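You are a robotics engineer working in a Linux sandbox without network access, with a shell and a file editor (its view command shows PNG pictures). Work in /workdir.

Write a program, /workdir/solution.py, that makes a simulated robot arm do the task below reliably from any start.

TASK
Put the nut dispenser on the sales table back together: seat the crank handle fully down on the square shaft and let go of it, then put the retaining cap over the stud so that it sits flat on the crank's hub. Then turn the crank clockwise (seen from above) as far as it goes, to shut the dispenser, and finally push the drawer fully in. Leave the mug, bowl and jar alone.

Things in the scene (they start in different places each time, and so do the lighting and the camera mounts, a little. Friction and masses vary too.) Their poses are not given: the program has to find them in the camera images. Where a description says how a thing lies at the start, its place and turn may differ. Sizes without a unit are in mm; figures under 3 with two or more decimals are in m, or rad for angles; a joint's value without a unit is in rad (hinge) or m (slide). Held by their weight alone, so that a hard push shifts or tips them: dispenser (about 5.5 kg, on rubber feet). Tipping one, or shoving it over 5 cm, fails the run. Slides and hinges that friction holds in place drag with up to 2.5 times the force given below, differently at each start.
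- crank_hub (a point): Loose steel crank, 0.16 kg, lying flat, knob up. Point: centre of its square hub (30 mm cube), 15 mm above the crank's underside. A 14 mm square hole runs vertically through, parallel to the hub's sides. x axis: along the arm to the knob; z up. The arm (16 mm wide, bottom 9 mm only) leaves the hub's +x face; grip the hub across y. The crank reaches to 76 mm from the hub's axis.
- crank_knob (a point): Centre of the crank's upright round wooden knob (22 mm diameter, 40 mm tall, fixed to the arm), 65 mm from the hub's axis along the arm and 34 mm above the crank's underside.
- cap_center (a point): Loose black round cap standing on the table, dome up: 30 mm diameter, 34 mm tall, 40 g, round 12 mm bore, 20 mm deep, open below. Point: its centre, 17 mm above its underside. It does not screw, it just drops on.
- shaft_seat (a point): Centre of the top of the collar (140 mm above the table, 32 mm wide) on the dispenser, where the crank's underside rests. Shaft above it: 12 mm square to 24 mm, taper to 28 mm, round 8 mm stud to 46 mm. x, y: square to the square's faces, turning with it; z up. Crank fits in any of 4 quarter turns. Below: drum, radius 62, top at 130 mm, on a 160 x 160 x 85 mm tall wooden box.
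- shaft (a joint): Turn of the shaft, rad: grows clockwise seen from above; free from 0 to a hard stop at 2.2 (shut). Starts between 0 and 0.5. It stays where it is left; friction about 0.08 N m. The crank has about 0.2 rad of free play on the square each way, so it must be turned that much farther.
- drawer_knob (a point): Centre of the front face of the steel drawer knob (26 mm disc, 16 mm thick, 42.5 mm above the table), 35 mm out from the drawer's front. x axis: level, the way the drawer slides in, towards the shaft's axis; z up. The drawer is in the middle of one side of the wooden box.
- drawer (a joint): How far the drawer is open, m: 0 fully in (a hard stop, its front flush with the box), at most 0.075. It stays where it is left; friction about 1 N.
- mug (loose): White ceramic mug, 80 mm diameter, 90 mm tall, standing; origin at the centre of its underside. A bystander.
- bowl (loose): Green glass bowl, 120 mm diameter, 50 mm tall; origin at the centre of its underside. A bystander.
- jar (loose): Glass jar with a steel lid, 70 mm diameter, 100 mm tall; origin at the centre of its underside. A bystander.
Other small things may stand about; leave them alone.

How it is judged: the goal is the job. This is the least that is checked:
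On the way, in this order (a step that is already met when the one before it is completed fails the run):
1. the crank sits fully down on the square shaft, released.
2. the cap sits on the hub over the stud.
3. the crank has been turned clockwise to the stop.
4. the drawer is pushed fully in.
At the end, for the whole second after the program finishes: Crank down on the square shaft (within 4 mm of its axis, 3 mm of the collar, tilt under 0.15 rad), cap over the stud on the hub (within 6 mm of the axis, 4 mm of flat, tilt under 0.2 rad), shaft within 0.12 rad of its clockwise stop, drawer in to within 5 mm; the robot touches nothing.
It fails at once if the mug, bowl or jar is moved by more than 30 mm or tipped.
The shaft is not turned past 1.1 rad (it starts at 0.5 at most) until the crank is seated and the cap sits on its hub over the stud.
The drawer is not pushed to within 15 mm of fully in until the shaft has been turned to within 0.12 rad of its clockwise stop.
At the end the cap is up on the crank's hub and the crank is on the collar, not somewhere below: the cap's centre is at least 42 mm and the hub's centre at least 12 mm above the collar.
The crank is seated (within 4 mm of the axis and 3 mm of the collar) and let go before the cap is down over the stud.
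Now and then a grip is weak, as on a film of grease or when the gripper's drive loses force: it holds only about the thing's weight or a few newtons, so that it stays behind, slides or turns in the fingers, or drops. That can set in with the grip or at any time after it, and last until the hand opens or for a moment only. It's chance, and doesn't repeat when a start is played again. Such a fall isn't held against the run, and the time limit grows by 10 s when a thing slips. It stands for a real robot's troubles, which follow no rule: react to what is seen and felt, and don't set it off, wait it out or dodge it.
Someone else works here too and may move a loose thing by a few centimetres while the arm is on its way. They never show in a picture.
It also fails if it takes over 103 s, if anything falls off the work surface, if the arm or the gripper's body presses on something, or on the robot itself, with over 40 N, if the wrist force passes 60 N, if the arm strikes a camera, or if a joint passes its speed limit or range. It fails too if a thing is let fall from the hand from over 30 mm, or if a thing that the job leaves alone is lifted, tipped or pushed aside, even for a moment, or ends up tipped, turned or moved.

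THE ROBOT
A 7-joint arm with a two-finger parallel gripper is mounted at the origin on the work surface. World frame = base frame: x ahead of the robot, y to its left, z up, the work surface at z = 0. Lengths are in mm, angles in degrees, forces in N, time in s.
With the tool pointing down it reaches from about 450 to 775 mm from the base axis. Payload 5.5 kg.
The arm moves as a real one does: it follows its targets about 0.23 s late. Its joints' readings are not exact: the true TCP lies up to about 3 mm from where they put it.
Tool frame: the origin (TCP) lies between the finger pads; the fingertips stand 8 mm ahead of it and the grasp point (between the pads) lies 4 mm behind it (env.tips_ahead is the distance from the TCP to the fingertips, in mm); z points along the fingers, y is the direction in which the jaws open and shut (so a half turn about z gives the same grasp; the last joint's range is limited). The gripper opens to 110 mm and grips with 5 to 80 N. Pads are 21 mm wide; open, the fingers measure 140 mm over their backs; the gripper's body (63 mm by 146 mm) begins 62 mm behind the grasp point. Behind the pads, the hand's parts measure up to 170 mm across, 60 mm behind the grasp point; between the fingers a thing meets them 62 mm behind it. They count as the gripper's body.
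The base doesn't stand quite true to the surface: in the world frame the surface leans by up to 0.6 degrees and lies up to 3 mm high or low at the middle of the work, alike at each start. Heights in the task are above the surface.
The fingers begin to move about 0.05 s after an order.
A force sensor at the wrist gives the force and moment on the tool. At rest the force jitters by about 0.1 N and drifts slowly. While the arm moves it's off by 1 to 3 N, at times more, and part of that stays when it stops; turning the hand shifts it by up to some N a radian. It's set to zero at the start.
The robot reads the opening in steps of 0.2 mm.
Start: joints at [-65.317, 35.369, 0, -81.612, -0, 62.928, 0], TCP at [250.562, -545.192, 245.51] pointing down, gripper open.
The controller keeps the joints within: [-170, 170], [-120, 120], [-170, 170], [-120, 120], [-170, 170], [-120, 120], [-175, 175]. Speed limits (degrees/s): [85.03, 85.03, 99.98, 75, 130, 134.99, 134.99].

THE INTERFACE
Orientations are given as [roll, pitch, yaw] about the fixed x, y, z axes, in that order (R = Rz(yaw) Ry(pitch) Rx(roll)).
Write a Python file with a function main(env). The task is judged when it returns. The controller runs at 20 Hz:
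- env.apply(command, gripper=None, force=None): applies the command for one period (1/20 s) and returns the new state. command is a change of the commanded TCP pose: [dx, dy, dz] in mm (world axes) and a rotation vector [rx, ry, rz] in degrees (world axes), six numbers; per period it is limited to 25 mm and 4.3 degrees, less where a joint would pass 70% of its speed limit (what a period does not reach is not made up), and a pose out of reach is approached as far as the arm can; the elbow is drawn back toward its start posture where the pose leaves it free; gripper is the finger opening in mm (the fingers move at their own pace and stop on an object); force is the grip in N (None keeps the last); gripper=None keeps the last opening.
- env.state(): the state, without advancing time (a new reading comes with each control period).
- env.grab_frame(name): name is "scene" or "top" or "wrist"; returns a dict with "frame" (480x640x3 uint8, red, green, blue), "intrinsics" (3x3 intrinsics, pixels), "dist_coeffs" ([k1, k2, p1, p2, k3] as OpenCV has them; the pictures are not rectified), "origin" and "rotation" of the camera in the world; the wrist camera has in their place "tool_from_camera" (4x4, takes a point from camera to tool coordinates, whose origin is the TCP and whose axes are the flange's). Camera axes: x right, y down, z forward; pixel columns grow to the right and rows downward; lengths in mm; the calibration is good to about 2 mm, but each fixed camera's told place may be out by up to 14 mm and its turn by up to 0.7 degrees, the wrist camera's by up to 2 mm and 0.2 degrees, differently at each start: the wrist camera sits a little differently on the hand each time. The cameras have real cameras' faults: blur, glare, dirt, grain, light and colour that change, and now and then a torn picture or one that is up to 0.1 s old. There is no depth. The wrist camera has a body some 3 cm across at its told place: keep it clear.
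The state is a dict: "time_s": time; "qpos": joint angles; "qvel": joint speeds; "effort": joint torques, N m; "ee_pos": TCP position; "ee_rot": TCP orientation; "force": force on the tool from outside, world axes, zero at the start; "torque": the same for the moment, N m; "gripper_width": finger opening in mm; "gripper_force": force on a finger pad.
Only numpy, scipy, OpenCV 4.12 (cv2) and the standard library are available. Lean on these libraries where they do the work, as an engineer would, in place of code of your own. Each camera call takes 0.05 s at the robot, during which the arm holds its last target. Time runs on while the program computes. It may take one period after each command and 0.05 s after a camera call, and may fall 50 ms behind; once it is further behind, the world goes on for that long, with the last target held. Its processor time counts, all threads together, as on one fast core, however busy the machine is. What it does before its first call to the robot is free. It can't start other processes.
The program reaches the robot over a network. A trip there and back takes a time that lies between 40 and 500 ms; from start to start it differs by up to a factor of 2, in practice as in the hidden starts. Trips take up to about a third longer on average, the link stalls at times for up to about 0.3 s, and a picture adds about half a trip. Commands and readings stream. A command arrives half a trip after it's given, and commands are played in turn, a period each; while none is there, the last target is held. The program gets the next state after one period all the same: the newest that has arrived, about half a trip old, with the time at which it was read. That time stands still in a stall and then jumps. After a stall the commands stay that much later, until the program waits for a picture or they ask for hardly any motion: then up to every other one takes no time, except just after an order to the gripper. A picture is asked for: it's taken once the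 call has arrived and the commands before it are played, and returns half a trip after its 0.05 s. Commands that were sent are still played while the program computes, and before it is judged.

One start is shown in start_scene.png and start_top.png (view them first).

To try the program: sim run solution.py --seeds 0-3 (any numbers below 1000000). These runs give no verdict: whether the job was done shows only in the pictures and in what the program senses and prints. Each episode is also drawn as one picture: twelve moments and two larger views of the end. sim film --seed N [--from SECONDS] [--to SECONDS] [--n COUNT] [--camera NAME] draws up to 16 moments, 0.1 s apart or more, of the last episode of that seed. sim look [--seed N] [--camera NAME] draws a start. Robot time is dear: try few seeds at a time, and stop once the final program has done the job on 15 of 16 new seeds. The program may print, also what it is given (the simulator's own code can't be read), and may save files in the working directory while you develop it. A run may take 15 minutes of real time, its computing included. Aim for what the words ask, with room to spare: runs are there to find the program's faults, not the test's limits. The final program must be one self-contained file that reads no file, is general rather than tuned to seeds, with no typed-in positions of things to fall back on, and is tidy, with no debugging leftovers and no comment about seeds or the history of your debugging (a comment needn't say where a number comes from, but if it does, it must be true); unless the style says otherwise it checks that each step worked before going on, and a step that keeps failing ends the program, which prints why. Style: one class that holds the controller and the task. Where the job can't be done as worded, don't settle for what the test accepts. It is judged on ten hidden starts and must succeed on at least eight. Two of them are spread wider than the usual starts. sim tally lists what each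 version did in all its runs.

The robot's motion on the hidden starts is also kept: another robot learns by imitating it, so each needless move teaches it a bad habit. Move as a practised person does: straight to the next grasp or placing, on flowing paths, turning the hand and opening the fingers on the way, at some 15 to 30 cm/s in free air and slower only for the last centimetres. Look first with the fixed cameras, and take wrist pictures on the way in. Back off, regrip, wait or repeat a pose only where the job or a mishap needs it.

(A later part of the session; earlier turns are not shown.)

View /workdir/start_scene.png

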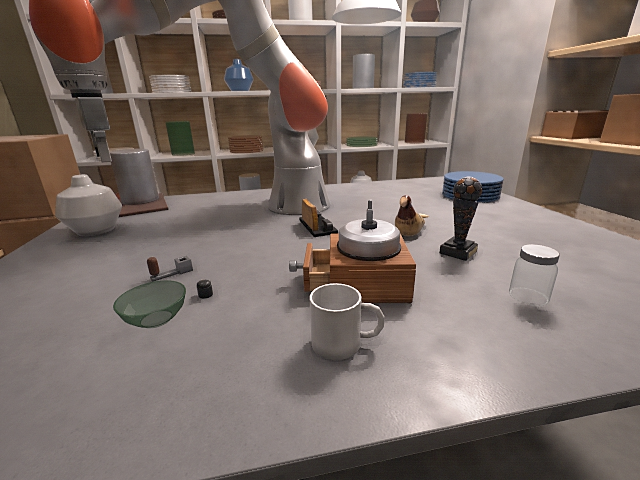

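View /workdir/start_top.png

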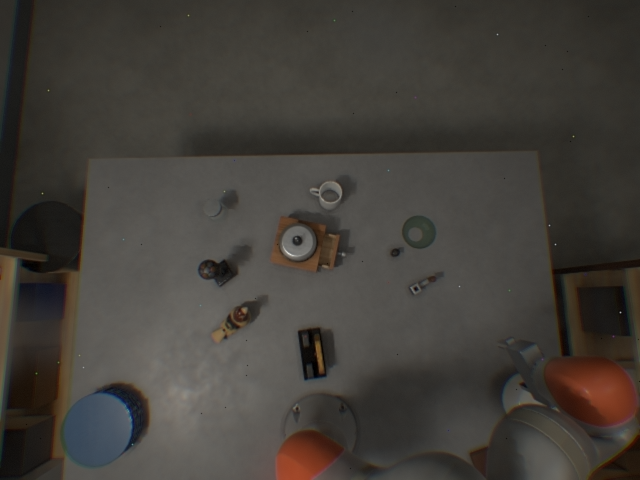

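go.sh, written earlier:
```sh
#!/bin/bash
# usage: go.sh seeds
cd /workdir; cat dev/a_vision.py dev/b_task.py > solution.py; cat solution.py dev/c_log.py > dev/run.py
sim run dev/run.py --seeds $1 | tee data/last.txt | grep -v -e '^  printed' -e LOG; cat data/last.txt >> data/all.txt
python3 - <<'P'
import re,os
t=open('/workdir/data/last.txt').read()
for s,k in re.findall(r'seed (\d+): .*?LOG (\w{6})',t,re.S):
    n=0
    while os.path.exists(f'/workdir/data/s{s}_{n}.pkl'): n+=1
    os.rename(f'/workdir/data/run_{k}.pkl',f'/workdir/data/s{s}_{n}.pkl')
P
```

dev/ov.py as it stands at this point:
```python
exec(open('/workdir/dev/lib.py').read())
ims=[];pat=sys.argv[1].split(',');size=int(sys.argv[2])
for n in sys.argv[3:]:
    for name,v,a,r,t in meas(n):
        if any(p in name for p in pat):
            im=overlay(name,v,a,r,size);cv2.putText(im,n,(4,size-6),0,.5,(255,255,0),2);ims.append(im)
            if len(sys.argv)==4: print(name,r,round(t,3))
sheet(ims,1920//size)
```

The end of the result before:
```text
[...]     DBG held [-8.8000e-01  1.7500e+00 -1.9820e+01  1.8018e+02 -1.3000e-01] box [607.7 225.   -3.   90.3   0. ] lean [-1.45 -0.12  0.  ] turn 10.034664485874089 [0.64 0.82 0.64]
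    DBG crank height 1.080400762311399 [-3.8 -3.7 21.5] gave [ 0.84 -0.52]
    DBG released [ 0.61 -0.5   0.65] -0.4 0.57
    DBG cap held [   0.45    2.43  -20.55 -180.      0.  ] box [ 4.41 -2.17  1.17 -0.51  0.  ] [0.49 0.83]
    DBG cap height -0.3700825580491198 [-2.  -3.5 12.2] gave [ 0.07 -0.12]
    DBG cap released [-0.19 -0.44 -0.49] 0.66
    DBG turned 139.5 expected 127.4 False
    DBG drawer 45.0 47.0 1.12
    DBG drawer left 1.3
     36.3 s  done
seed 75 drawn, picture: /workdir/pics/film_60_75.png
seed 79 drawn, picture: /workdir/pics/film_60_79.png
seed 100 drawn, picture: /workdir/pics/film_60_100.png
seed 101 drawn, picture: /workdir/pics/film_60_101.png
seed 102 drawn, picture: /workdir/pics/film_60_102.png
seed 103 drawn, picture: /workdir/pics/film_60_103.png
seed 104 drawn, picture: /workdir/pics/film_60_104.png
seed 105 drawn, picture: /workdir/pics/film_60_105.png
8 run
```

```bash
cd /workdir; cat > dev/prof.py <<'E'
exec(open('/workdir/dev/lib.py').read())
ims=[]
for n in sys.argv[1:]:
    S=[r[4] for r in load(n) if r[0]=='step'];t=np.array([s['time_s'] for s in S]);k=np.r_[True,np.diff(t)>0];S=[s for s,o in zip(S,k) if o];t=t[k]
    P=np.array([s['ee_pos'] for s in S]);v=np.linalg.norm(np.gradient(P,t,axis=0),axis=1);y=np.unwrap([s['ee_rot'][2] for s in S],period=360)
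    im=np.full((330,1900,3),255,np.uint8)
    for x in range(0,46): cv2.line(im,(x*42,0),(x*42,330),(230,230,230));cv2.putText(im,str(x),(x*42,325),0,.35,(0,0,0))
    for val,c in((v,(0,0,255)),(P[:,2],(255,0,0)),(y%360*.8,(0,160,0)),(np.array([np.linalg.norm(s['force']) for s in S])*5,(0,0,0)),(np.array([s['qpos'][6] for s in S])*.8+150,(200,0,200))):
        cv2.polylines(im,[np.c_[t*42,310-val].astype(np.int32)],False,c,1,cv2.LINE_AA)
    cv2.putText(im,n+' red speed, blue z, green yaw, black force, purple J7',(5,15),0,.5,(0,0,0));ims.append(im)
sheet(ims,1)
E
python3 dev/prof.py 100 101 105 75
```

View /workdir/pics/z.png

View /workdir/pics/film_60_75.png

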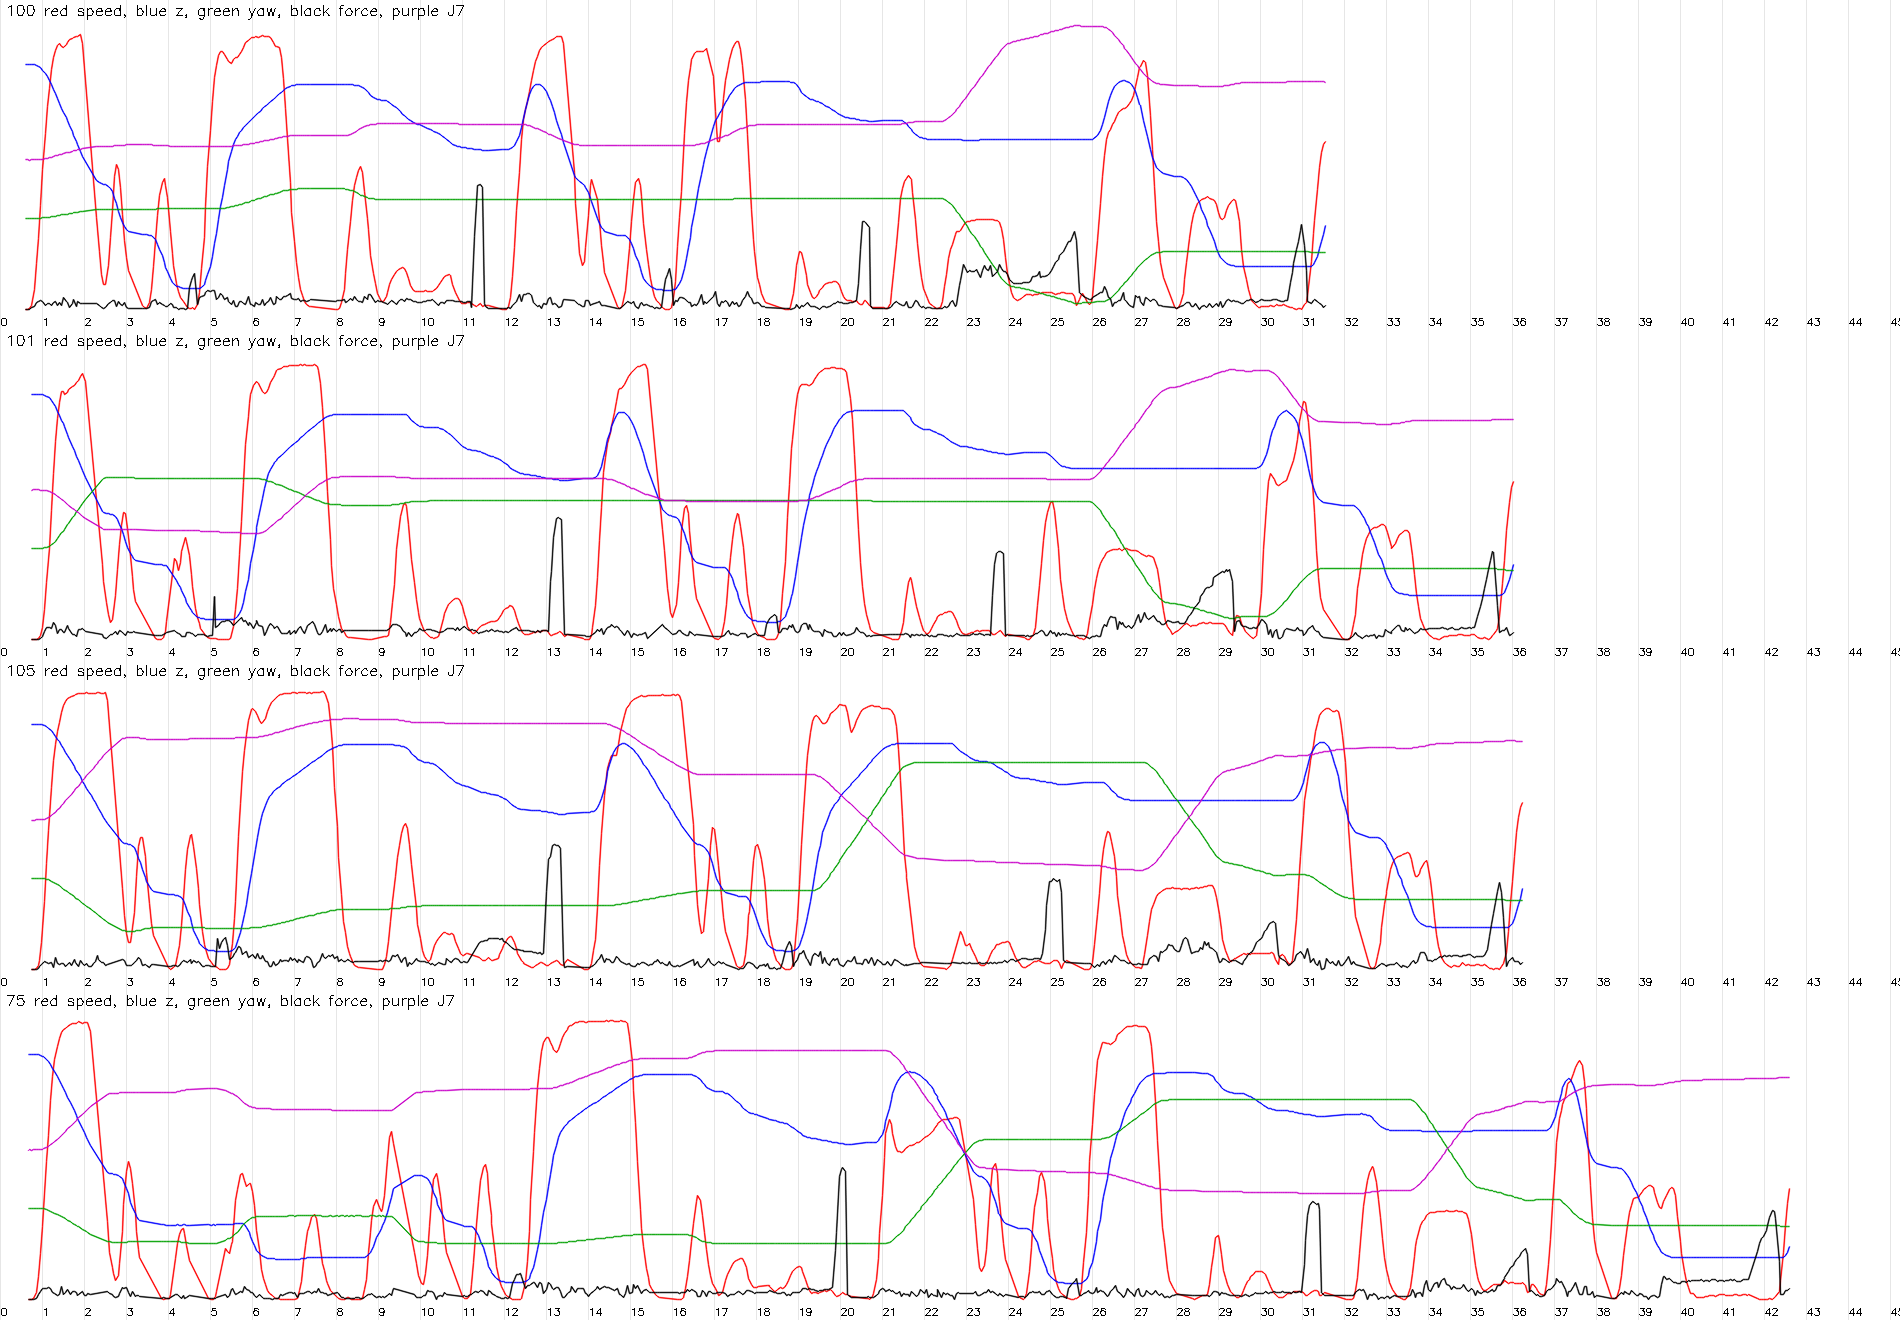

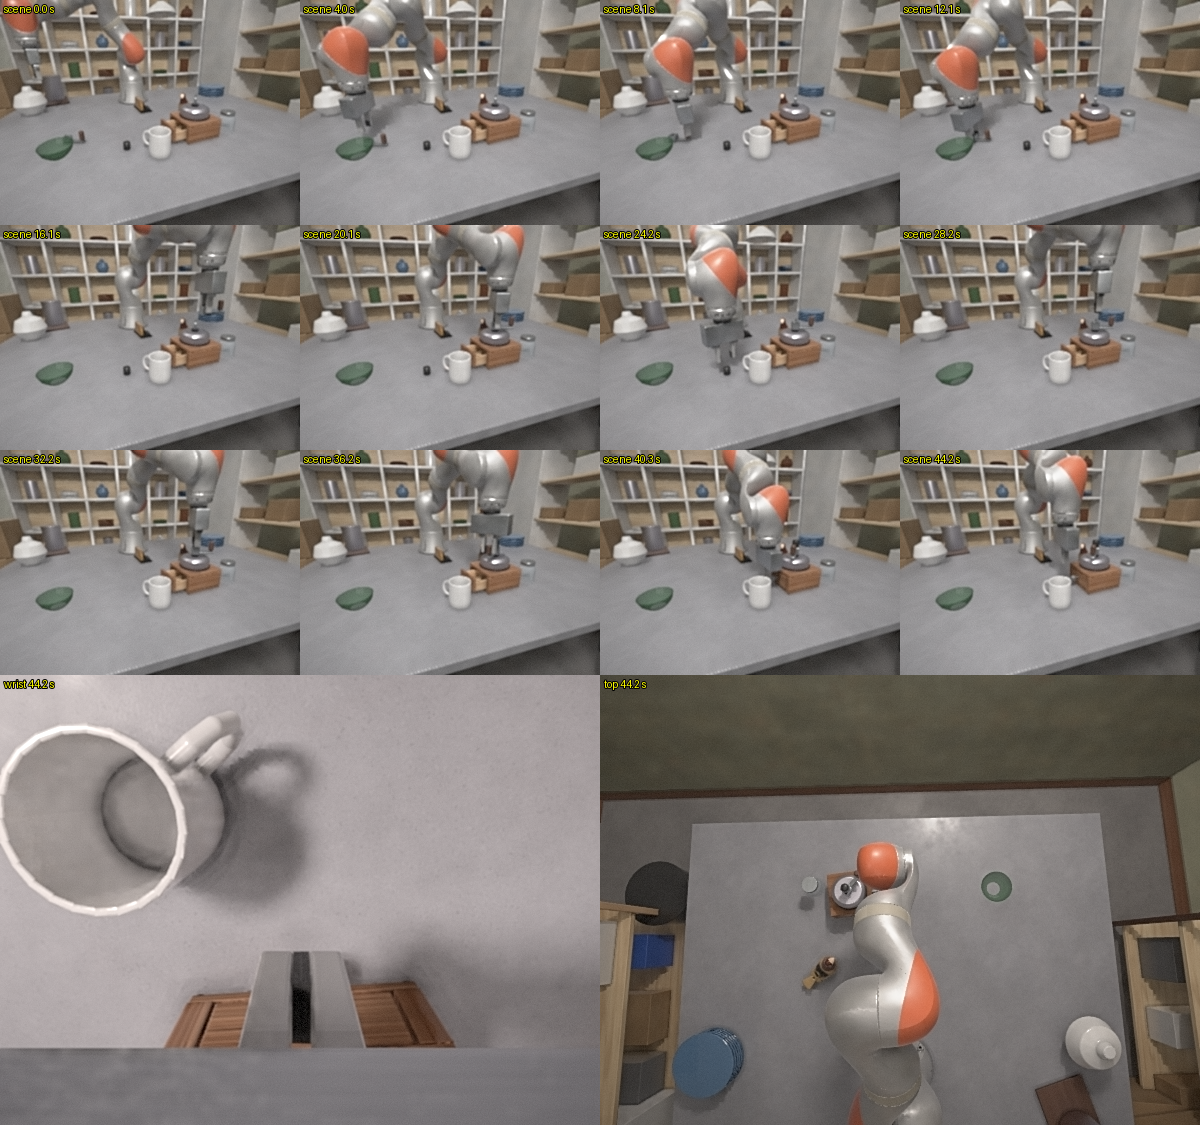

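```bash
cd /workdir && wc dev/a_vision.py dev/b_task.py dev/c_log.py && cat dev/a_vision.py
```

```bash
cd /workdir && sed -n 1,420p dev/b_task.py
```

```bash
cd /workdir && sed -n '421,$p' dev/b_task.py; cat dev/c_log.py dev/go.sh dev/patch.py | head -120
```

```text
  558  3496 27183 dev/a_vision.py
  752  4233 37330 dev/b_task.py
   29   144  1208 dev/c_log.py
 1339  7873 65721 total
"""Reassemble the nut dispenser: seat the crank, cap it, turn it shut and push the drawer in.

The fixed cameras say roughly where things are; the wrist camera then fits edge models to them.
A held part and the place it goes to are measured in the same wrist picture, so that the errors
of the camera's mount cancel. The arm is very stiff, so every contact is made either slowly or
through a light grip that can give way.

Units are mm, degrees, N and s. The pose of a thing is [x, y, z, yaw, pitch] of the point where
its axis meets its underside. An edge model has one row [point, direction] for each sample.
"""
from types import SimpleNamespace

import cv2
import numpy as np
from scipy.optimize import least_squares
from scipy.spatial.transform import Rotation

cv2.setNumThreads(1)

# The things.
HUB = 30.0
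CRANK_ARM = 65.0
CAP_WIDTH = 30.0
KNOB_WIDTH = 22.0
SEAT = 140.0                      # top of the collar above the table
STUD = 46.0                       # top of the stud above the collar
SQUARE = 24.0                     # top of the square above the collar
SHUT = np.degrees(2.2)
PLAY = np.degrees(0.2)
LOOSEST = np.degrees(0.5)         # the shaft starts no further round than this
MUG = 40.0, 90.0                  # radius and height of the rim
BOWL = 60.0, 50.0
DRAWER_TRAVEL = 75.0
DRAWER_SHUT = 80.0 + 35.0         # from the shaft's axis to the face of the shut drawer's knob
CAP_PROFILE = [(14.8, 0), (14.8, 25), (13.85, 29), (9, 33)]
KNOB_PROFILE = [(8, 14), (10.6, 20), (10.6, 46), (8, 52)]

# The robot.
PERIOD = 0.05
REACH = (430.0, 775.0)
WORK_AREA = (590, -30), (330, 570)     # centre and half size of the part of the table that is searched
WRIST_RANGE = 160.0
JOINT_SPEEDS = 0.6 * np.array([85, 85, 75, 135, 135])     # joints 1, 2, 4, 6 and 7
PAD_HALF = 10.5
FINGER_THICKNESS = 15.0
OPEN = 44.0                       # the fingers' opening around a part
GRASP_HEIGHT = 20.0               # of the TCP above the underside of a part that it holds

# Agreement of a fitted edge model with a picture.
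FAIR_FIT = 0.24                   # below this, the thing isn't there
CLEAR_FIT = 0.32                  # below this, another picture is worth taking


# ---------------------------------------------------------------- geometry

def heading(angle):
    """Level unit vector(s) at an angle about z."""
    a = np.radians(angle)
    return np.stack([np.cos(a), np.sin(a), np.zeros_like(a)], -1)


def bearing(vector):
    return np.degrees(np.arctan2(vector[..., 1], vector[..., 0]))


def wrap(angle, period=360.0):
    return (angle + period / 2) % period - period / 2


def apart(a, b):
    """Level distance."""
    return np.linalg.norm(np.asarray(a)[..., :2] - np.asarray(b)[..., :2], axis=-1)


def at_height(point, z):
    return np.array([point[0], point[1], z], float)


def make_pose(point, yaw=0.0, pitch=0.0):
    return np.array([*point[:3], yaw, pitch], float)


def attitude(pose):
    return Rotation.from_euler("ZY", np.asarray(pose)[..., 3:5], degrees=True).as_matrix()


def placed(points, pose):
    """World coordinates of a thing's points, for one pose or an array of poses."""
    return np.asarray(points, float) @ np.swapaxes(attitude(pose), -1, -2) + np.asarray(pose)[..., None, :3]


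def ring(radius, z, count=16):
    return radius * heading(np.arange(count) * 360.0 / count) + [0, 0, z]


def lathe(profile):
    return np.vstack([ring(radius, z, 32) for radius, z in profile])


def block(xs, ys, zs):
    return np.stack(np.meshgrid(xs, ys, zs, indexing="ij"), -1).reshape(-1, 3).astype(float)


def square(half, z):
    return np.array([[half, -half, z], [half, half, z], [-half, half, z], [-half, -half, z]], float)


def plane(z, centre, half, step):
    """A level grid of points, x along the rows and y along the columns."""
    x, y = (c + step * np.arange(-round(h / step), round(h / step) + 1) for c, h in zip(centre, half))
    return block(x, y, [z]).reshape(len(x), len(y), 3)


def edges_along(corners, spacing, closed=True, sight=None):
    """Edge model of a polygon or an open line, evenly spaced as seen along `sight` if that is given."""
    corners = np.asarray(corners, float)
    steps = np.diff(np.vstack([corners, corners[:1]]) if closed else corners, axis=0)
    lengths = np.linalg.norm(steps if sight is None else np.cross(steps, sight), axis=1)
    ends = np.cumsum(lengths)
    count = max(round(ends[-1] / spacing), 1)
    along = (np.arange(count) + 0.5) * ends[-1] / count
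    side = np.searchsorted(ends, along)
    points = corners[side] + steps[side] * (1 - (ends[side] - along) / lengths[side])[:, None]
    return np.hstack([points, steps[side] / np.linalg.norm(steps[side], axis=1, keepdims=True)])


# ---------------------------------------------------------------- pictures

def make_view(shot, origin, rotation, blur=1.0):
    """A picture with its edges and its camera's pose; `clear` is 0 where something hides the scene."""
    image = shot["frame"].astype(np.float32)
    return SimpleNamespace(image=image, frame=shot["frame"], field=edge_field(image, blur),
                           matrix=np.asarray(shot["intrinsics"]), distortion=np.asarray(shot["dist_coeffs"]),
                           origin=np.asarray(origin, float), rotation=rotation,
                           clear=np.pad(np.ones((474, 634), np.uint8), 3))


def project(view, points):
    local = (points - view.origin) @ view.rotation
    xy = local[..., :2] / np.maximum(local[..., 2:], 1.0)
    r2 = np.minimum(xy[..., :1] ** 2 + xy[..., 1:] ** 2, 2.0)
    xy = xy * (1 + r2 * (view.distortion[0] + r2 * view.distortion[1]))
    return xy * np.diag(view.matrix)[:2] + view.matrix[:2, 2]


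def sample(image, pixels):
    grid = pixels.reshape(-1, pixels.shape[-2], 2).astype(np.float32)
    values = cv2.remap(image, grid, None, cv2.INTER_LINEAR, borderMode=cv2.BORDER_REPLICATE)
    return values.reshape(pixels.shape[:-1] + image.shape[2:])


def hidden_by(view, solids, margin=4):
    """A copy of the view in which convex solids, given by their points, hide what is behind."""
    clear = view.clear.copy()
    for points in solids:
        hull = cv2.convexHull(project(view, points).round().astype(np.int32))
        cv2.fillConvexPoly(clear, hull, 0)
        if margin:
            cv2.polylines(clear, [hull], True, 0, 2 * margin)
    return SimpleNamespace(**{**vars(view), "clear": clear})


def silhouette(view, points, pose, spacing):
    """Edge model of a convex solid's outline."""
    hull = cv2.convexHull(project(view, placed(points, pose)).astype(np.float32), returnPoints=False)
    sight = (view.origin - pose[:3]) @ attitude(pose) - points.mean(0)
    return edges_along(points[hull[:, 0]], spacing, sight=sight / np.linalg.norm(sight))


def unhidden(view, edges, pose, solids, margin=2):
    """The samples of a thing's edge model that its own solids don't hide."""
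    rest = hidden_by(SimpleNamespace(**{**vars(view), "clear": np.ones_like(view.clear)}),
                     [placed(points, pose) for points in solids], margin)
    return edges[sample(rest.clear, project(view, placed(edges[:, :3], pose))) > 0]


def tone_maps(view, shrink):
    """Lightness, redness and greenness as log ratios to the table around each pixel."""
    small = cv2.resize(view.frame, None, fx=1 / shrink, fy=1 / shrink, interpolation=cv2.INTER_AREA)
    table = cv2.blur(cv2.medianBlur(small, 31).astype(np.float32), (3, 3))
    image = cv2.GaussianBlur(view.image, (0, 0), 0.15 * shrink)
    ratio = cv2.log((image + 6) / (cv2.resize(table, image.shape[1::-1]) + 6))
    return cv2.transform(ratio, np.array([[.3, .5, .2], [1, -.5, -.5], [-.5, 1, -.5]]))


def disc_mean(image, radius):
    n = int(radius) + 1
    kernel = np.clip(radius + 0.5 - np.hypot(*np.mgrid[-n:n + 1, -n:n + 1]), 0, 1)
    return cv2.filter2D(image, -1, kernel / kernel.sum())


def peaks(score, count, spacing):
    rows, columns = np.nonzero(score == cv2.dilate(score, np.ones((spacing, spacing), np.uint8)))
    best = np.argsort(-score[rows, columns])[:count]
    return rows[best], columns[best]


# ---------------------------------------------------------------- edge models

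def edge_field(image, blur):
    """Edge directions as doubled-angle vectors, of length 1 on a clear edge of either sign."""
    smooth = cv2.GaussianBlur(image, (0, 0), blur)
    gx, gy = cv2.Sobel(smooth, -1, 1, 0), cv2.Sobel(smooth, -1, 0, 1)
    xx, yy, xy = (cv2.transform(a * b, np.ones((1, 3))) for a, b in ((gx, gx), (gy, gy), (gx, gy)))
    noise = 4 * np.median((xx + yy)[::4, ::4]) + 50
    return np.dstack([yy - xx, -2 * xy]) / (xx + yy + noise)[..., None]


def doubled(directions):
    angle = 2 * np.arctan2(directions[..., 1], directions[..., 0])
    return np.stack([np.cos(angle), np.sin(angle)], -1)


def in_picture(view, edges, pose):
    """Pixels and unit directions of an edge model."""
    pixels = project(view, placed(edges[:, :3], pose))
    along = project(view, placed(edges[:, :3] + edges[:, 3:], pose)) - pixels
    return pixels, along / (np.linalg.norm(along, axis=-1, keepdims=True) + 1e-9)


def agreement(view, edges, pose, weights=1.0):
    """How well the picture's edges follow the model at the pose(s): 0 by chance, 1 at best."""
    pixels, along = in_picture(view, edges, pose)
    seen = sample(view.clear, pixels) > 0
    votes = (sample(view.field, pixels) * doubled(along)).sum(-1) * weights
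    return (votes * seen).sum(-1) / np.maximum(seen.sum(-1), 0.3 * len(edges) + 1)


def match_flat(view, edges, guess, half, step, yaws, count):
    """Best poses for a flat, level edge model within `half` of a guess."""
    size = int(np.linalg.norm(edges[:, :2], axis=1).max() / step) + 2
    grid = plane(guess[2] + edges[0, 2], guess[:2], np.broadcast_to(half, 2) + size * step, step)
    pixels = project(view, grid)
    field = edge_field(sample(cv2.blur(view.image, (2, 2)), pixels + 0.5), 0.9)
    field *= sample(view.clear, pixels)[..., None]
    scores = []
    for yaw in yaws:
        turn = attitude(make_pose(guess, yaw)).T
        cells = np.round((edges[:, :3] @ turn)[:, :2] / step).astype(int) + size
        kernel = np.zeros((2 * size + 1, 2 * size + 1, 2), np.float32)
        kernel[cells[:, 0], cells[:, 1]] = doubled((edges[:, 3:] @ turn)[:, 1::-1])
        scores.append(cv2.matchTemplate(field, kernel, cv2.TM_CCORR))
    rows, columns = peaks(np.max(scores, 0), count, 7)
    return np.array([[*grid[r + size, c + size, :2], guess[2], yaws[k], 0.0]
                     for r, c, k in zip(rows, columns, np.argmax(scores, 0)[rows, columns])])


def fit_edges(view, edges, pose, spread, reaches=(6, 3, 2)):
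    """Pull an edge model onto the picture's edges; `spread` says how far each part of the pose may be out.

    Gives the pose and its agreement, in which only edges within about a pixel count.
    """
    start, spread = np.array(pose, float), np.array(spread, float)
    free = np.eye(5)[spread > 0] * spread
    change = np.zeros(len(free))
    for reach in reaches:
        pixels, along = in_picture(view, edges, start + change @ free)
        across = along[:, ::-1] * [1, -1]
        offsets = np.arange(-reach - 2, reach + 3.0)
        strips = (pixels[:, None, None] + np.arange(-2, 3)[:, None, None] * along[:, None, None]
                  + offsets[:, None] * across[:, None, None])
        profile = sample(view.image, strips).mean(1)
        slope = np.linalg.norm(profile[:, 2:] - profile[:, :-2], axis=2)
        left, middle, right = slope[:, :-2], slope[:, 1:-1], slope[:, 2:]
        merit = middle * (middle >= np.maximum(left, right)) * np.exp(-0.7 * (offsets[2:-2] / reach) ** 2)
        best = np.arange(len(edges)), merit.argmax(1)
        shift = offsets[2:-2][best[1]] + np.clip(
            0.5 * (right - left)[best] / np.maximum((2 * middle - left - right)[best], 1e-3), -1, 1)
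        targets = pixels + shift[:, None] * across
        weight = (sample(view.clear, pixels) > 0) * merit[best] / (merit[best] + 0.5 * np.median(merit[best]) + 1)

        def gaps(x):
            return ((project(view, placed(edges[:, :3], start + x @ free)) - targets) * across).sum(1)

        def misfit(x):
            gap = gaps(x)
            return np.r_[weight * np.arcsinh(gap * 6 / reach) / (1 + (gap / reach) ** 2) ** 0.5, x]

        change = least_squares(misfit, change, method="lm", ftol=1e-3, xtol=1e-3, max_nfev=60).x
    pose = start + change @ free
    return pose, float(agreement(view, edges, pose, np.exp(-0.5 * gaps(change) ** 2)))


HUB_SOLID = block([-15, 15], [-15, 15], [0, HUB])
ARM_SOLID = block([15, 76], [-8, 8], [0, 9])
KNOB_SOLID = lathe(KNOB_PROFILE) + [CRANK_ARM, 0, 0]
CAP_SOLID = lathe(CAP_PROFILE)
DRUM_SOLID = lathe([(62, 86), (62, 119), (52, 130)])
SQUARE_SOLID = block([-6, 6], [-6, 6], [SEAT, SEAT + SQUARE])
SHAFT_SOLID = np.vstack([SQUARE_SOLID, ring(4, SEAT + STUD)])
STUD_SOLID = lathe([(4, SEAT + 28), (4, SEAT + STUD)])
HUB_TOP = np.vstack([edges_along(square(14.85, HUB), 4), edges_along(square(8.05, HUB), 2.8)])
ARM_SIDES = np.vstack([edges_along([[17, y, 7], [62, y, 7]], 4, closed=False) for y in (-7.7, 7.7)])
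CAP_RIM = edges_along(ring(14.75, 25, 48), 2)
COLLAR_RIM = edges_along(ring(15.7, SEAT - 0.5, 64), 1.2)
BOX_TOP = edges_along(square(79.4, 85), 8)


def crank_edges(view, pose):
    hub = silhouette(view, HUB_SOLID, pose, 4)
    flanks = hub[(hub[:, 2] < HUB - 1) & ((hub[:, 0] < 14) | (np.abs(hub[:, 1]) > 9))]
    return np.vstack([HUB_TOP, flanks, unhidden(view, ARM_SIDES, pose, [HUB_SOLID, KNOB_SOLID]),
                      silhouette(view, KNOB_SOLID, pose, 4)])


def cap_edges(view, pose):
    near_side = CAP_RIM[:, :2] @ ((view.origin - pose[:3]) @ attitude(pose))[:2] > 0
    return np.vstack([CAP_RIM[near_side], silhouette(view, CAP_SOLID, pose, 2)])


def drawer_edges(view, pose):
    """The drawer's front and knob, in the frame of a dispenser that would have it shut."""
    knob = lathe([(13, 0), (13, 16)])[:, ::-1] + [-DRAWER_SHUT, 0, 42.5]
    front = block([-80, -70], [-58.5, 58.5], [76])[[0, 1, 3, 2]]
    return np.vstack([edges_along(front, 4), silhouette(view, knob, pose, 2)])


def collar_edges(view, pose):
    """The collar's rim, but for the side facing the camera, where its flank mirrors the drum."""
    toward = ((view.origin - pose[:3]) @ attitude(pose))[:2]
    rim = COLLAR_RIM[COLLAR_RIM[:, :2] @ toward < 8 * np.linalg.norm(toward)]
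    return unhidden(view, rim, pose, [SHAFT_SOLID])


def shaft_edges(view, pose):
    outline = silhouette(view, SQUARE_SOLID, pose, 1)
    square_edges = np.vstack([edges_along(square(6, SEAT + SQUARE), 1), outline[outline[:, 2] < SEAT + SQUARE - 1]])
    return np.vstack([unhidden(view, square_edges, pose, [STUD_SOLID], 1), collar_edges(view, pose)])


# ---------------------------------------------------------------- finding things in the fixed cameras

def spot_dispenser(view, tones, area):
    """A ring of wood around a steel drum; the drawer is on the side with more wood."""
    grid = plane(85, *area, 4)
    wood = np.clip(tones[..., 1], 0, 0.3)
    flat = sample(wood, project(view, grid))
    outer, inner = disc_mean(flat, 82 / 4), disc_mean(flat, 60 / 4)
    centre = grid[peaks((outer * 82 ** 2 - inner * 60 ** 2) / (82 ** 2 - 60 ** 2) - inner, 1, 9)][0]
    poses = match_flat(view, BOX_TOP, at_height(centre, 0), 15, 2.5, np.arange(0, 90, 3.0), 1)
    pose, score = fit_edges(view, BOX_TOP, poses[0], [10, 10, 0, 5, 0], (2, 2))
    sides = pose + np.outer([0, 90, 180, 270], [0, 0, 0, 1, 0])
    beyond = sample(wood, project(view, placed(block([-92, -100, -108], range(-45, 46, 15), [70]), sides)))
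    return sides[beyond.mean(1).argmax()], score


def spot_mug(view, tones, area, allowed):
    """A thin, light, round rim."""
    outside, inside = (edges_along(ring(radius, 90, 48), 5) for radius in (41, 33))
    poses = match_flat(view, outside, at_height(area[0], 0), area[1], 3.0, [0.0], 12)
    rim, around = (sample(tones[..., 0], project(view, placed(ring(r, 90, 24), poses))) for r in (37, 49))
    score = agreement(view, outside, poses) + agreement(view, inside, poses) + np.clip(np.median(rim - around, 1), -1, 0.2)
    return poses[(score * allowed(poses)).argmax(), :3]


def spot_bowl(view, tones, area):
    grid = plane(50, *area, 5)
    green = sample(np.clip(tones[..., 2], -0.05, 0.15), project(view, grid))
    return grid[peaks(disc_mean(green, 12) - 0.5 * disc_mean(green, 17), 1, 9)][0]


def spot_cranks(view, tones, area, allowed):
    """Poses and scores of places that look like a holed hub with a brown knob, alone on the table."""
    grid = plane(HUB, *area, 2.5)
    light = sample(tones[..., 0], project(view, grid))
    hubs = grid[peaks((disc_mean(light, 5.6) - disc_mean(light, 2)) * allowed(grid), 40, 5)] * [1, 1, 0]
    yaws = np.arange(0, 360, 6.0)
    turns = np.outer(yaws, [0, 0, 0, 1, 0])

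    def tone(points):
        return sample(tones, project(view, hubs[:, None, None] + placed(points, turns)))

    rim = np.sort(sample(tones[..., 0], project(view, hubs[:, None] + ring(11.5, HUB, 12))), 1)[:, :6].mean(1)
    hole = rim - sample(tones[..., 0], project(view, hubs[:, None] + ring(2, HUB, 4))).mean(1)
    knob = tone(ring(5, 45, 4) + [CRANK_ARM, 0, 0]).mean(2)
    around = np.sort(tone(ring(21, 45, 8) + [CRANK_ARM, 0, 0]), 2)
    brown = knob[..., 1] - around[..., 5, 1] + 0.3 * np.clip(around[..., 4, 0] - knob[..., 0], -0.5, 0.5)
    beside = tone(block([-25, 0, 25, 50], [-28, 28], [15]))
    steel = tone(np.vstack([ring(11, HUB, 4), block([25, 35], [0], [9])]))
    clutter = (np.abs(beside[..., 1]).mean(2) + np.abs(steel[..., 1].mean(2))
               + 0.5 * np.sort(np.abs(beside[..., 0]), 2)[..., 4])
    score = np.sqrt(np.clip(hole[:, None], 0, 0.7) * np.clip(brown, 0, 0.7)) - clutter
    return np.c_[hubs, yaws[score.argmax(1)], np.zeros(len(hubs))], score.max(1)


def blob_contrast(view, tones, centres, inner, outer):
    """Tones of upright discs facing the camera, and of the rings around them."""
    facing = view.rotation.T
    body = sample(tones, project(view, centres[..., None, :] + np.vstack([ring(inner, 0, 8), ring(inner / 2, 0, 4)]) @ facing))
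    around = sample(tones, project(view, centres[..., None, :] + ring(outer, 0, 12) @ facing))
    return np.sort(body, -2)[..., 6, :], np.sort(around, -2)


def cap_likeness(view, tones, centres):
    """Score for a small, dark, colourless blob with table around it."""
    body, around = blob_contrast(view, tones, centres, 10, 28)
    contrast = np.minimum(around[..., 4, 0], 0) - np.maximum(body[..., 0], -0.9)
    return (contrast - 2 * np.maximum(body[..., 1:] - 0.05, 0).sum(-1)
            - np.abs(around[..., 6, 0]) * 0.5 - np.abs(around[..., 6, 1:]).sum(-1))


def spot_caps(view, tones, area, allowed):
    """Poses and scores of places that look like the cap."""
    grid = plane(22, *area, 2.5)
    light = sample(np.maximum(tones[..., 0], -0.9), project(view, grid))
    spots = grid[peaks((disc_mean(light, 10) - disc_mean(light, 5.6)) * allowed(grid), 30, 7)]
    poses = np.c_[spots[:, :2], np.zeros((len(spots), 3))]
    rim = edges_along(ring(15, 22, 48), 4)
    roundness = np.max([agreement(view, rim, poses + shift) for shift in variations(np.zeros(5), (-2, 0, 2), (-2, 0, 2))], 0)
    body, farther = blob_contrast(view, tones, spots, 10, 45)
    darkness = np.minimum(-body[:, 0], 0.9)
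    around = sample(tones[..., 0], project(view, spots[:, None] + np.vstack([ring(r, 0, 20) for r in (26, 34, 42, 50)])))
    stands_out = np.clip(np.sort(around, 1)[:, :12].mean(1) - body[:, 0], -0.3, 0.5)
    return poses, (0.5 * cap_likeness(view, tones, spots) + 0.8 * roundness + 0.7 * darkness + stands_out
                   - 0.5 * np.abs(farther[..., 1]).mean(1))


def second_opinion(view, tones, centres):
    """Best likeness to the cap near each centre in another fixed camera, which may be out by centimetres."""
    shifts = plane(0, (0, 0), (32, 32), 4).reshape(-1, 3) @ view.rotation.T
    return cap_likeness(view, tones, centres[:, None] + shifts).max(1)


# ---------------------------------------------------------------- measuring things in the wrist camera

def variations(pose, forward=(0,), sideways=(0,), up=(0,), yaw=(0,)):
    """Every combination of shifts along a pose's level axes and turns about its z axis."""
    points = placed(block(forward, sideways, up), make_pose(pose, pose[3]))
    return np.vstack([np.c_[points, np.tile([pose[3] + turn, pose[4]], (len(points), 1))] for turn in yaw])


def best_of(view, model, poses):
    scores = agreement(view, model(view, poses[len(poses) // 2]), poses)
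    return poses[scores.argmax()], float(scores.max())


def brownness(view, tones, poses):
    """How much the crank's knob shows its colour where the poses put it."""
    knobs = project(view, placed(ring(6, 42, 8) + [CRANK_ARM, 0, 0], poses))
    return np.where(sample(view.clear, knobs) > 0, np.clip(sample(tones[..., 1], knobs), 0, 0.25), 0.05).mean(-1)


def measure_crank(view, guess, half):
    """The crank lying level within `half` of a guess, turned any way."""
    hubs = match_flat(view, HUB_TOP, guess, half, 1.0, np.arange(0, 90, 7.5), 6)
    poses = (hubs[:, None] + np.outer([0, 90, 180, 270], [0, 0, 0, 1, 0])).reshape(-1, 5)
    score = (agreement(view, HUB_TOP, poses) + 0.3 * agreement(view, ARM_SIDES, poses)
             + 2 * brownness(view, tone_maps(view, 8), poses))
    pose, _ = best_of(view, crank_edges, variations(poses[score.argmax()], (-1, 0, 1), (-1, 0, 1), yaw=np.arange(-6, 6.1)))
    return fit_edges(view, crank_edges(view, pose), pose, [3, 3, 2, 3, 0])


def measure_held(view, model, guess, spread):
    """A part between the fingers: where it was taken, unless it fits clearly better having slid."""
    near = np.arange(-3, 3.1, 0.5)
    pose, _ = best_of(view, model, variations(guess, near, near[1:-1]))
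    fits = [fit_edges(view, model(view, pose), pose, spread, (4, 3, 2))]
    sight = pose[:3] + [0, 0, GRASP_HEIGHT] - view.origin
    for slide in (-6, -10, -14):
        slid = pose + make_pose(sight * slide / sight[2])
        slid, _ = best_of(view, model, variations(slid, 2 * near, [0]))
        fits.append(fit_edges(view, model(view, slid), slid, spread, (3, 2)))
    return fits[np.argmax([fits[0][1] + 0.12] + [score for _, score in fits[1:]])]


def measure_held_crank(view, guess):
    """The crank between the fingers, where it may also have pitched."""
    pose, score = measure_held(view, crank_edges, guess, [3, 3, 1.2, 0.1, 0.2])
    if score > 0.55:
        return pose, score
    options = []
    for pitch in np.r_[np.arange(-9, 20, 3), np.arange(20, 85, 5)]:
        tilted = make_pose(guess, guess[3], pitch)
        tilted[:3] += GRASP_HEIGHT * (np.array([0, 0, 1]) - attitude(tilted)[:, 2])
        options.append(best_of(view, crank_edges, variations(tilted, np.arange(-4, 4.1), (-1.2, 0, 1.2), np.arange(-14, 7, 2))))
    fits = [fit_edges(view, crank_edges(view, other), other, [3, 3, 3, 0.1, 5], (4, 3, 2))
            for other, _ in sorted(options, key=lambda option: -option[1])[:3]]
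    other, other_score = max(fits, key=lambda fit: fit[1])
    return (other, other_score) if other_score > score + 0.08 else (pose, score)


def measure_held_cap(view, guess):
    return measure_held(view, cap_edges, guess, [3, 3, 0.4, 0, 0])


def measure_released_crank(view, seat):
    """The crank just let go on the shaft: seated, or resting on the square's shoulder."""
    near = np.arange(-1.5, 1.6)
    fits = []
    for height, yaws in ((0, np.arange(-12, 13, 2)), (0, np.arange(-46, 47, 2)), (SQUARE, np.arange(-20, 21, 2))):
        pose, _ = best_of(view, crank_edges, variations(seat, near, near, [height], yaws))
        fits.append(fit_edges(view, crank_edges(view, pose), pose, [3, 3, 2, 3, 0], (5, 3, 2)))
        if fits[-1][1] > 0.45:
            break
    return max(fits, key=lambda fit: fit[1])


def measure_turned_crank(view, seat):
    """The seated crank, turned any way."""
    poses = variations(seat, yaw=np.arange(0, 360, 1.5))
    knob = edges_along(ring(10.6, 46) + [CRANK_ARM, 0, 0], 3)
    score = agreement(view, np.vstack([knob, ARM_SIDES]), poses)
    best = (score + brownness(view, tone_maps(view, 8), poses)).argmax()
    return poses[best], score[best]


def measure_cap(view, guess, half, allowed):
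    """The cap standing within `half` of a guess."""
    tones = tone_maps(view, 8)
    poses = match_flat(view, CAP_RIM, guess, half, 1.0, [0.0], 12)
    likeness = cap_likeness(view, tones, poses[:, :3] + [0, 0, 22])
    best = np.where(allowed(poses), agreement(view, CAP_RIM, poses) + likeness, -9).argmax()
    pose, score = fit_edges(view, cap_edges(view, poses[best]), poses[best], [3, 3, 0, 0, 0], (4, 2))
    return pose, min(score, 0.2 + 2 * likeness[best])


def measure_rim(view, guess, radius, height):
    """A round vessel near a guess, by its rim."""
    rim = edges_along(ring(radius - 0.5, height, 64), 4)
    poses = match_flat(view, rim, guess, 36, 2.0, [0.0], 3)
    return max((fit_edges(view, rim, pose, [4, 4, 0, 0, 0], (6, 3)) for pose in poses), key=lambda fit: fit[1])


def measure_box(view, guess, half):
    """The dispenser, by the top of its box."""
    edges = unhidden(view, BOX_TOP, guess, [DRUM_SOLID])
    poses = match_flat(view, edges, guess, half, 2.0, guess[3] + np.arange(-6, 6.1, 2), 2)
    fits = [fit_edges(view, unhidden(view, BOX_TOP, pose, [DRUM_SOLID]), pose, [5, 5, 5, 2, 0], (8, 4)) for pose in poses]
    pose = max(fits, key=lambda fit: fit[1])[0]
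    return fit_edges(view, unhidden(view, BOX_TOP, pose, [DRUM_SOLID]), pose, [5, 5, 5, 2, 0], (3, 2))


def measure_shaft(view, box):
    """The dispenser's pose shifted to match its collar and shaft, and turned to match the square."""
    near = np.arange(-2, 2.1, 0.5)
    collar, _ = best_of(view, collar_edges, variations(box, near, near))
    collar, _ = fit_edges(view, collar_edges(view, collar), collar, [1, 1, 0, 0, 0], (3, 2))
    options = [best_of(view, shaft_edges, variations(collar - [0, 0, 0, turn, 0], near[3:6], near[3:6]))
               for turn in np.arange(-4, LOOSEST + 5, 2)]
    scores = np.convolve(np.pad([score for _, score in options], 2, "edge"), [1, 2, 3, 2, 1], "valid")
    pose = options[scores.argmax()][0]
    return fit_edges(view, shaft_edges(view, pose), pose, [1, 1, 0, 3, 0], (2, 2))


def measure_drawer(view, box):
    """How far the drawer is open: its edges must fit, and the wood must end at its front."""
    poses = variations(box, np.arange(-78, 3), np.arange(-9, 9.1, 1.5))
    edge_height = 10 if apart(view.origin, box) > 160 and view.origin[2] < 500 else 76
    redness = cv2.transform(cv2.log(view.image + 6), np.array([[1, -.5, -.5]]))

    def wood(depths):
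        pixels = project(view, placed(block(depths, [-30, -24, -18, 18, 24, 30], [edge_height]), poses))
        seen = sample(view.clear, pixels) > 0
        return (sample(redness, pixels) * seen).sum(1) / np.maximum(seen.sum(1), 1)

    ends = np.clip(wood([-77, -74]) - wood([-85, -92, -100]), -0.3, 0.3)
    scores = agreement(view, drawer_edges(view, poses[len(poses) // 2]), poses) + 2 * ends
    return float((box - poses[scores.argmax()])[:3] @ heading(box[3])), scores.max()
```

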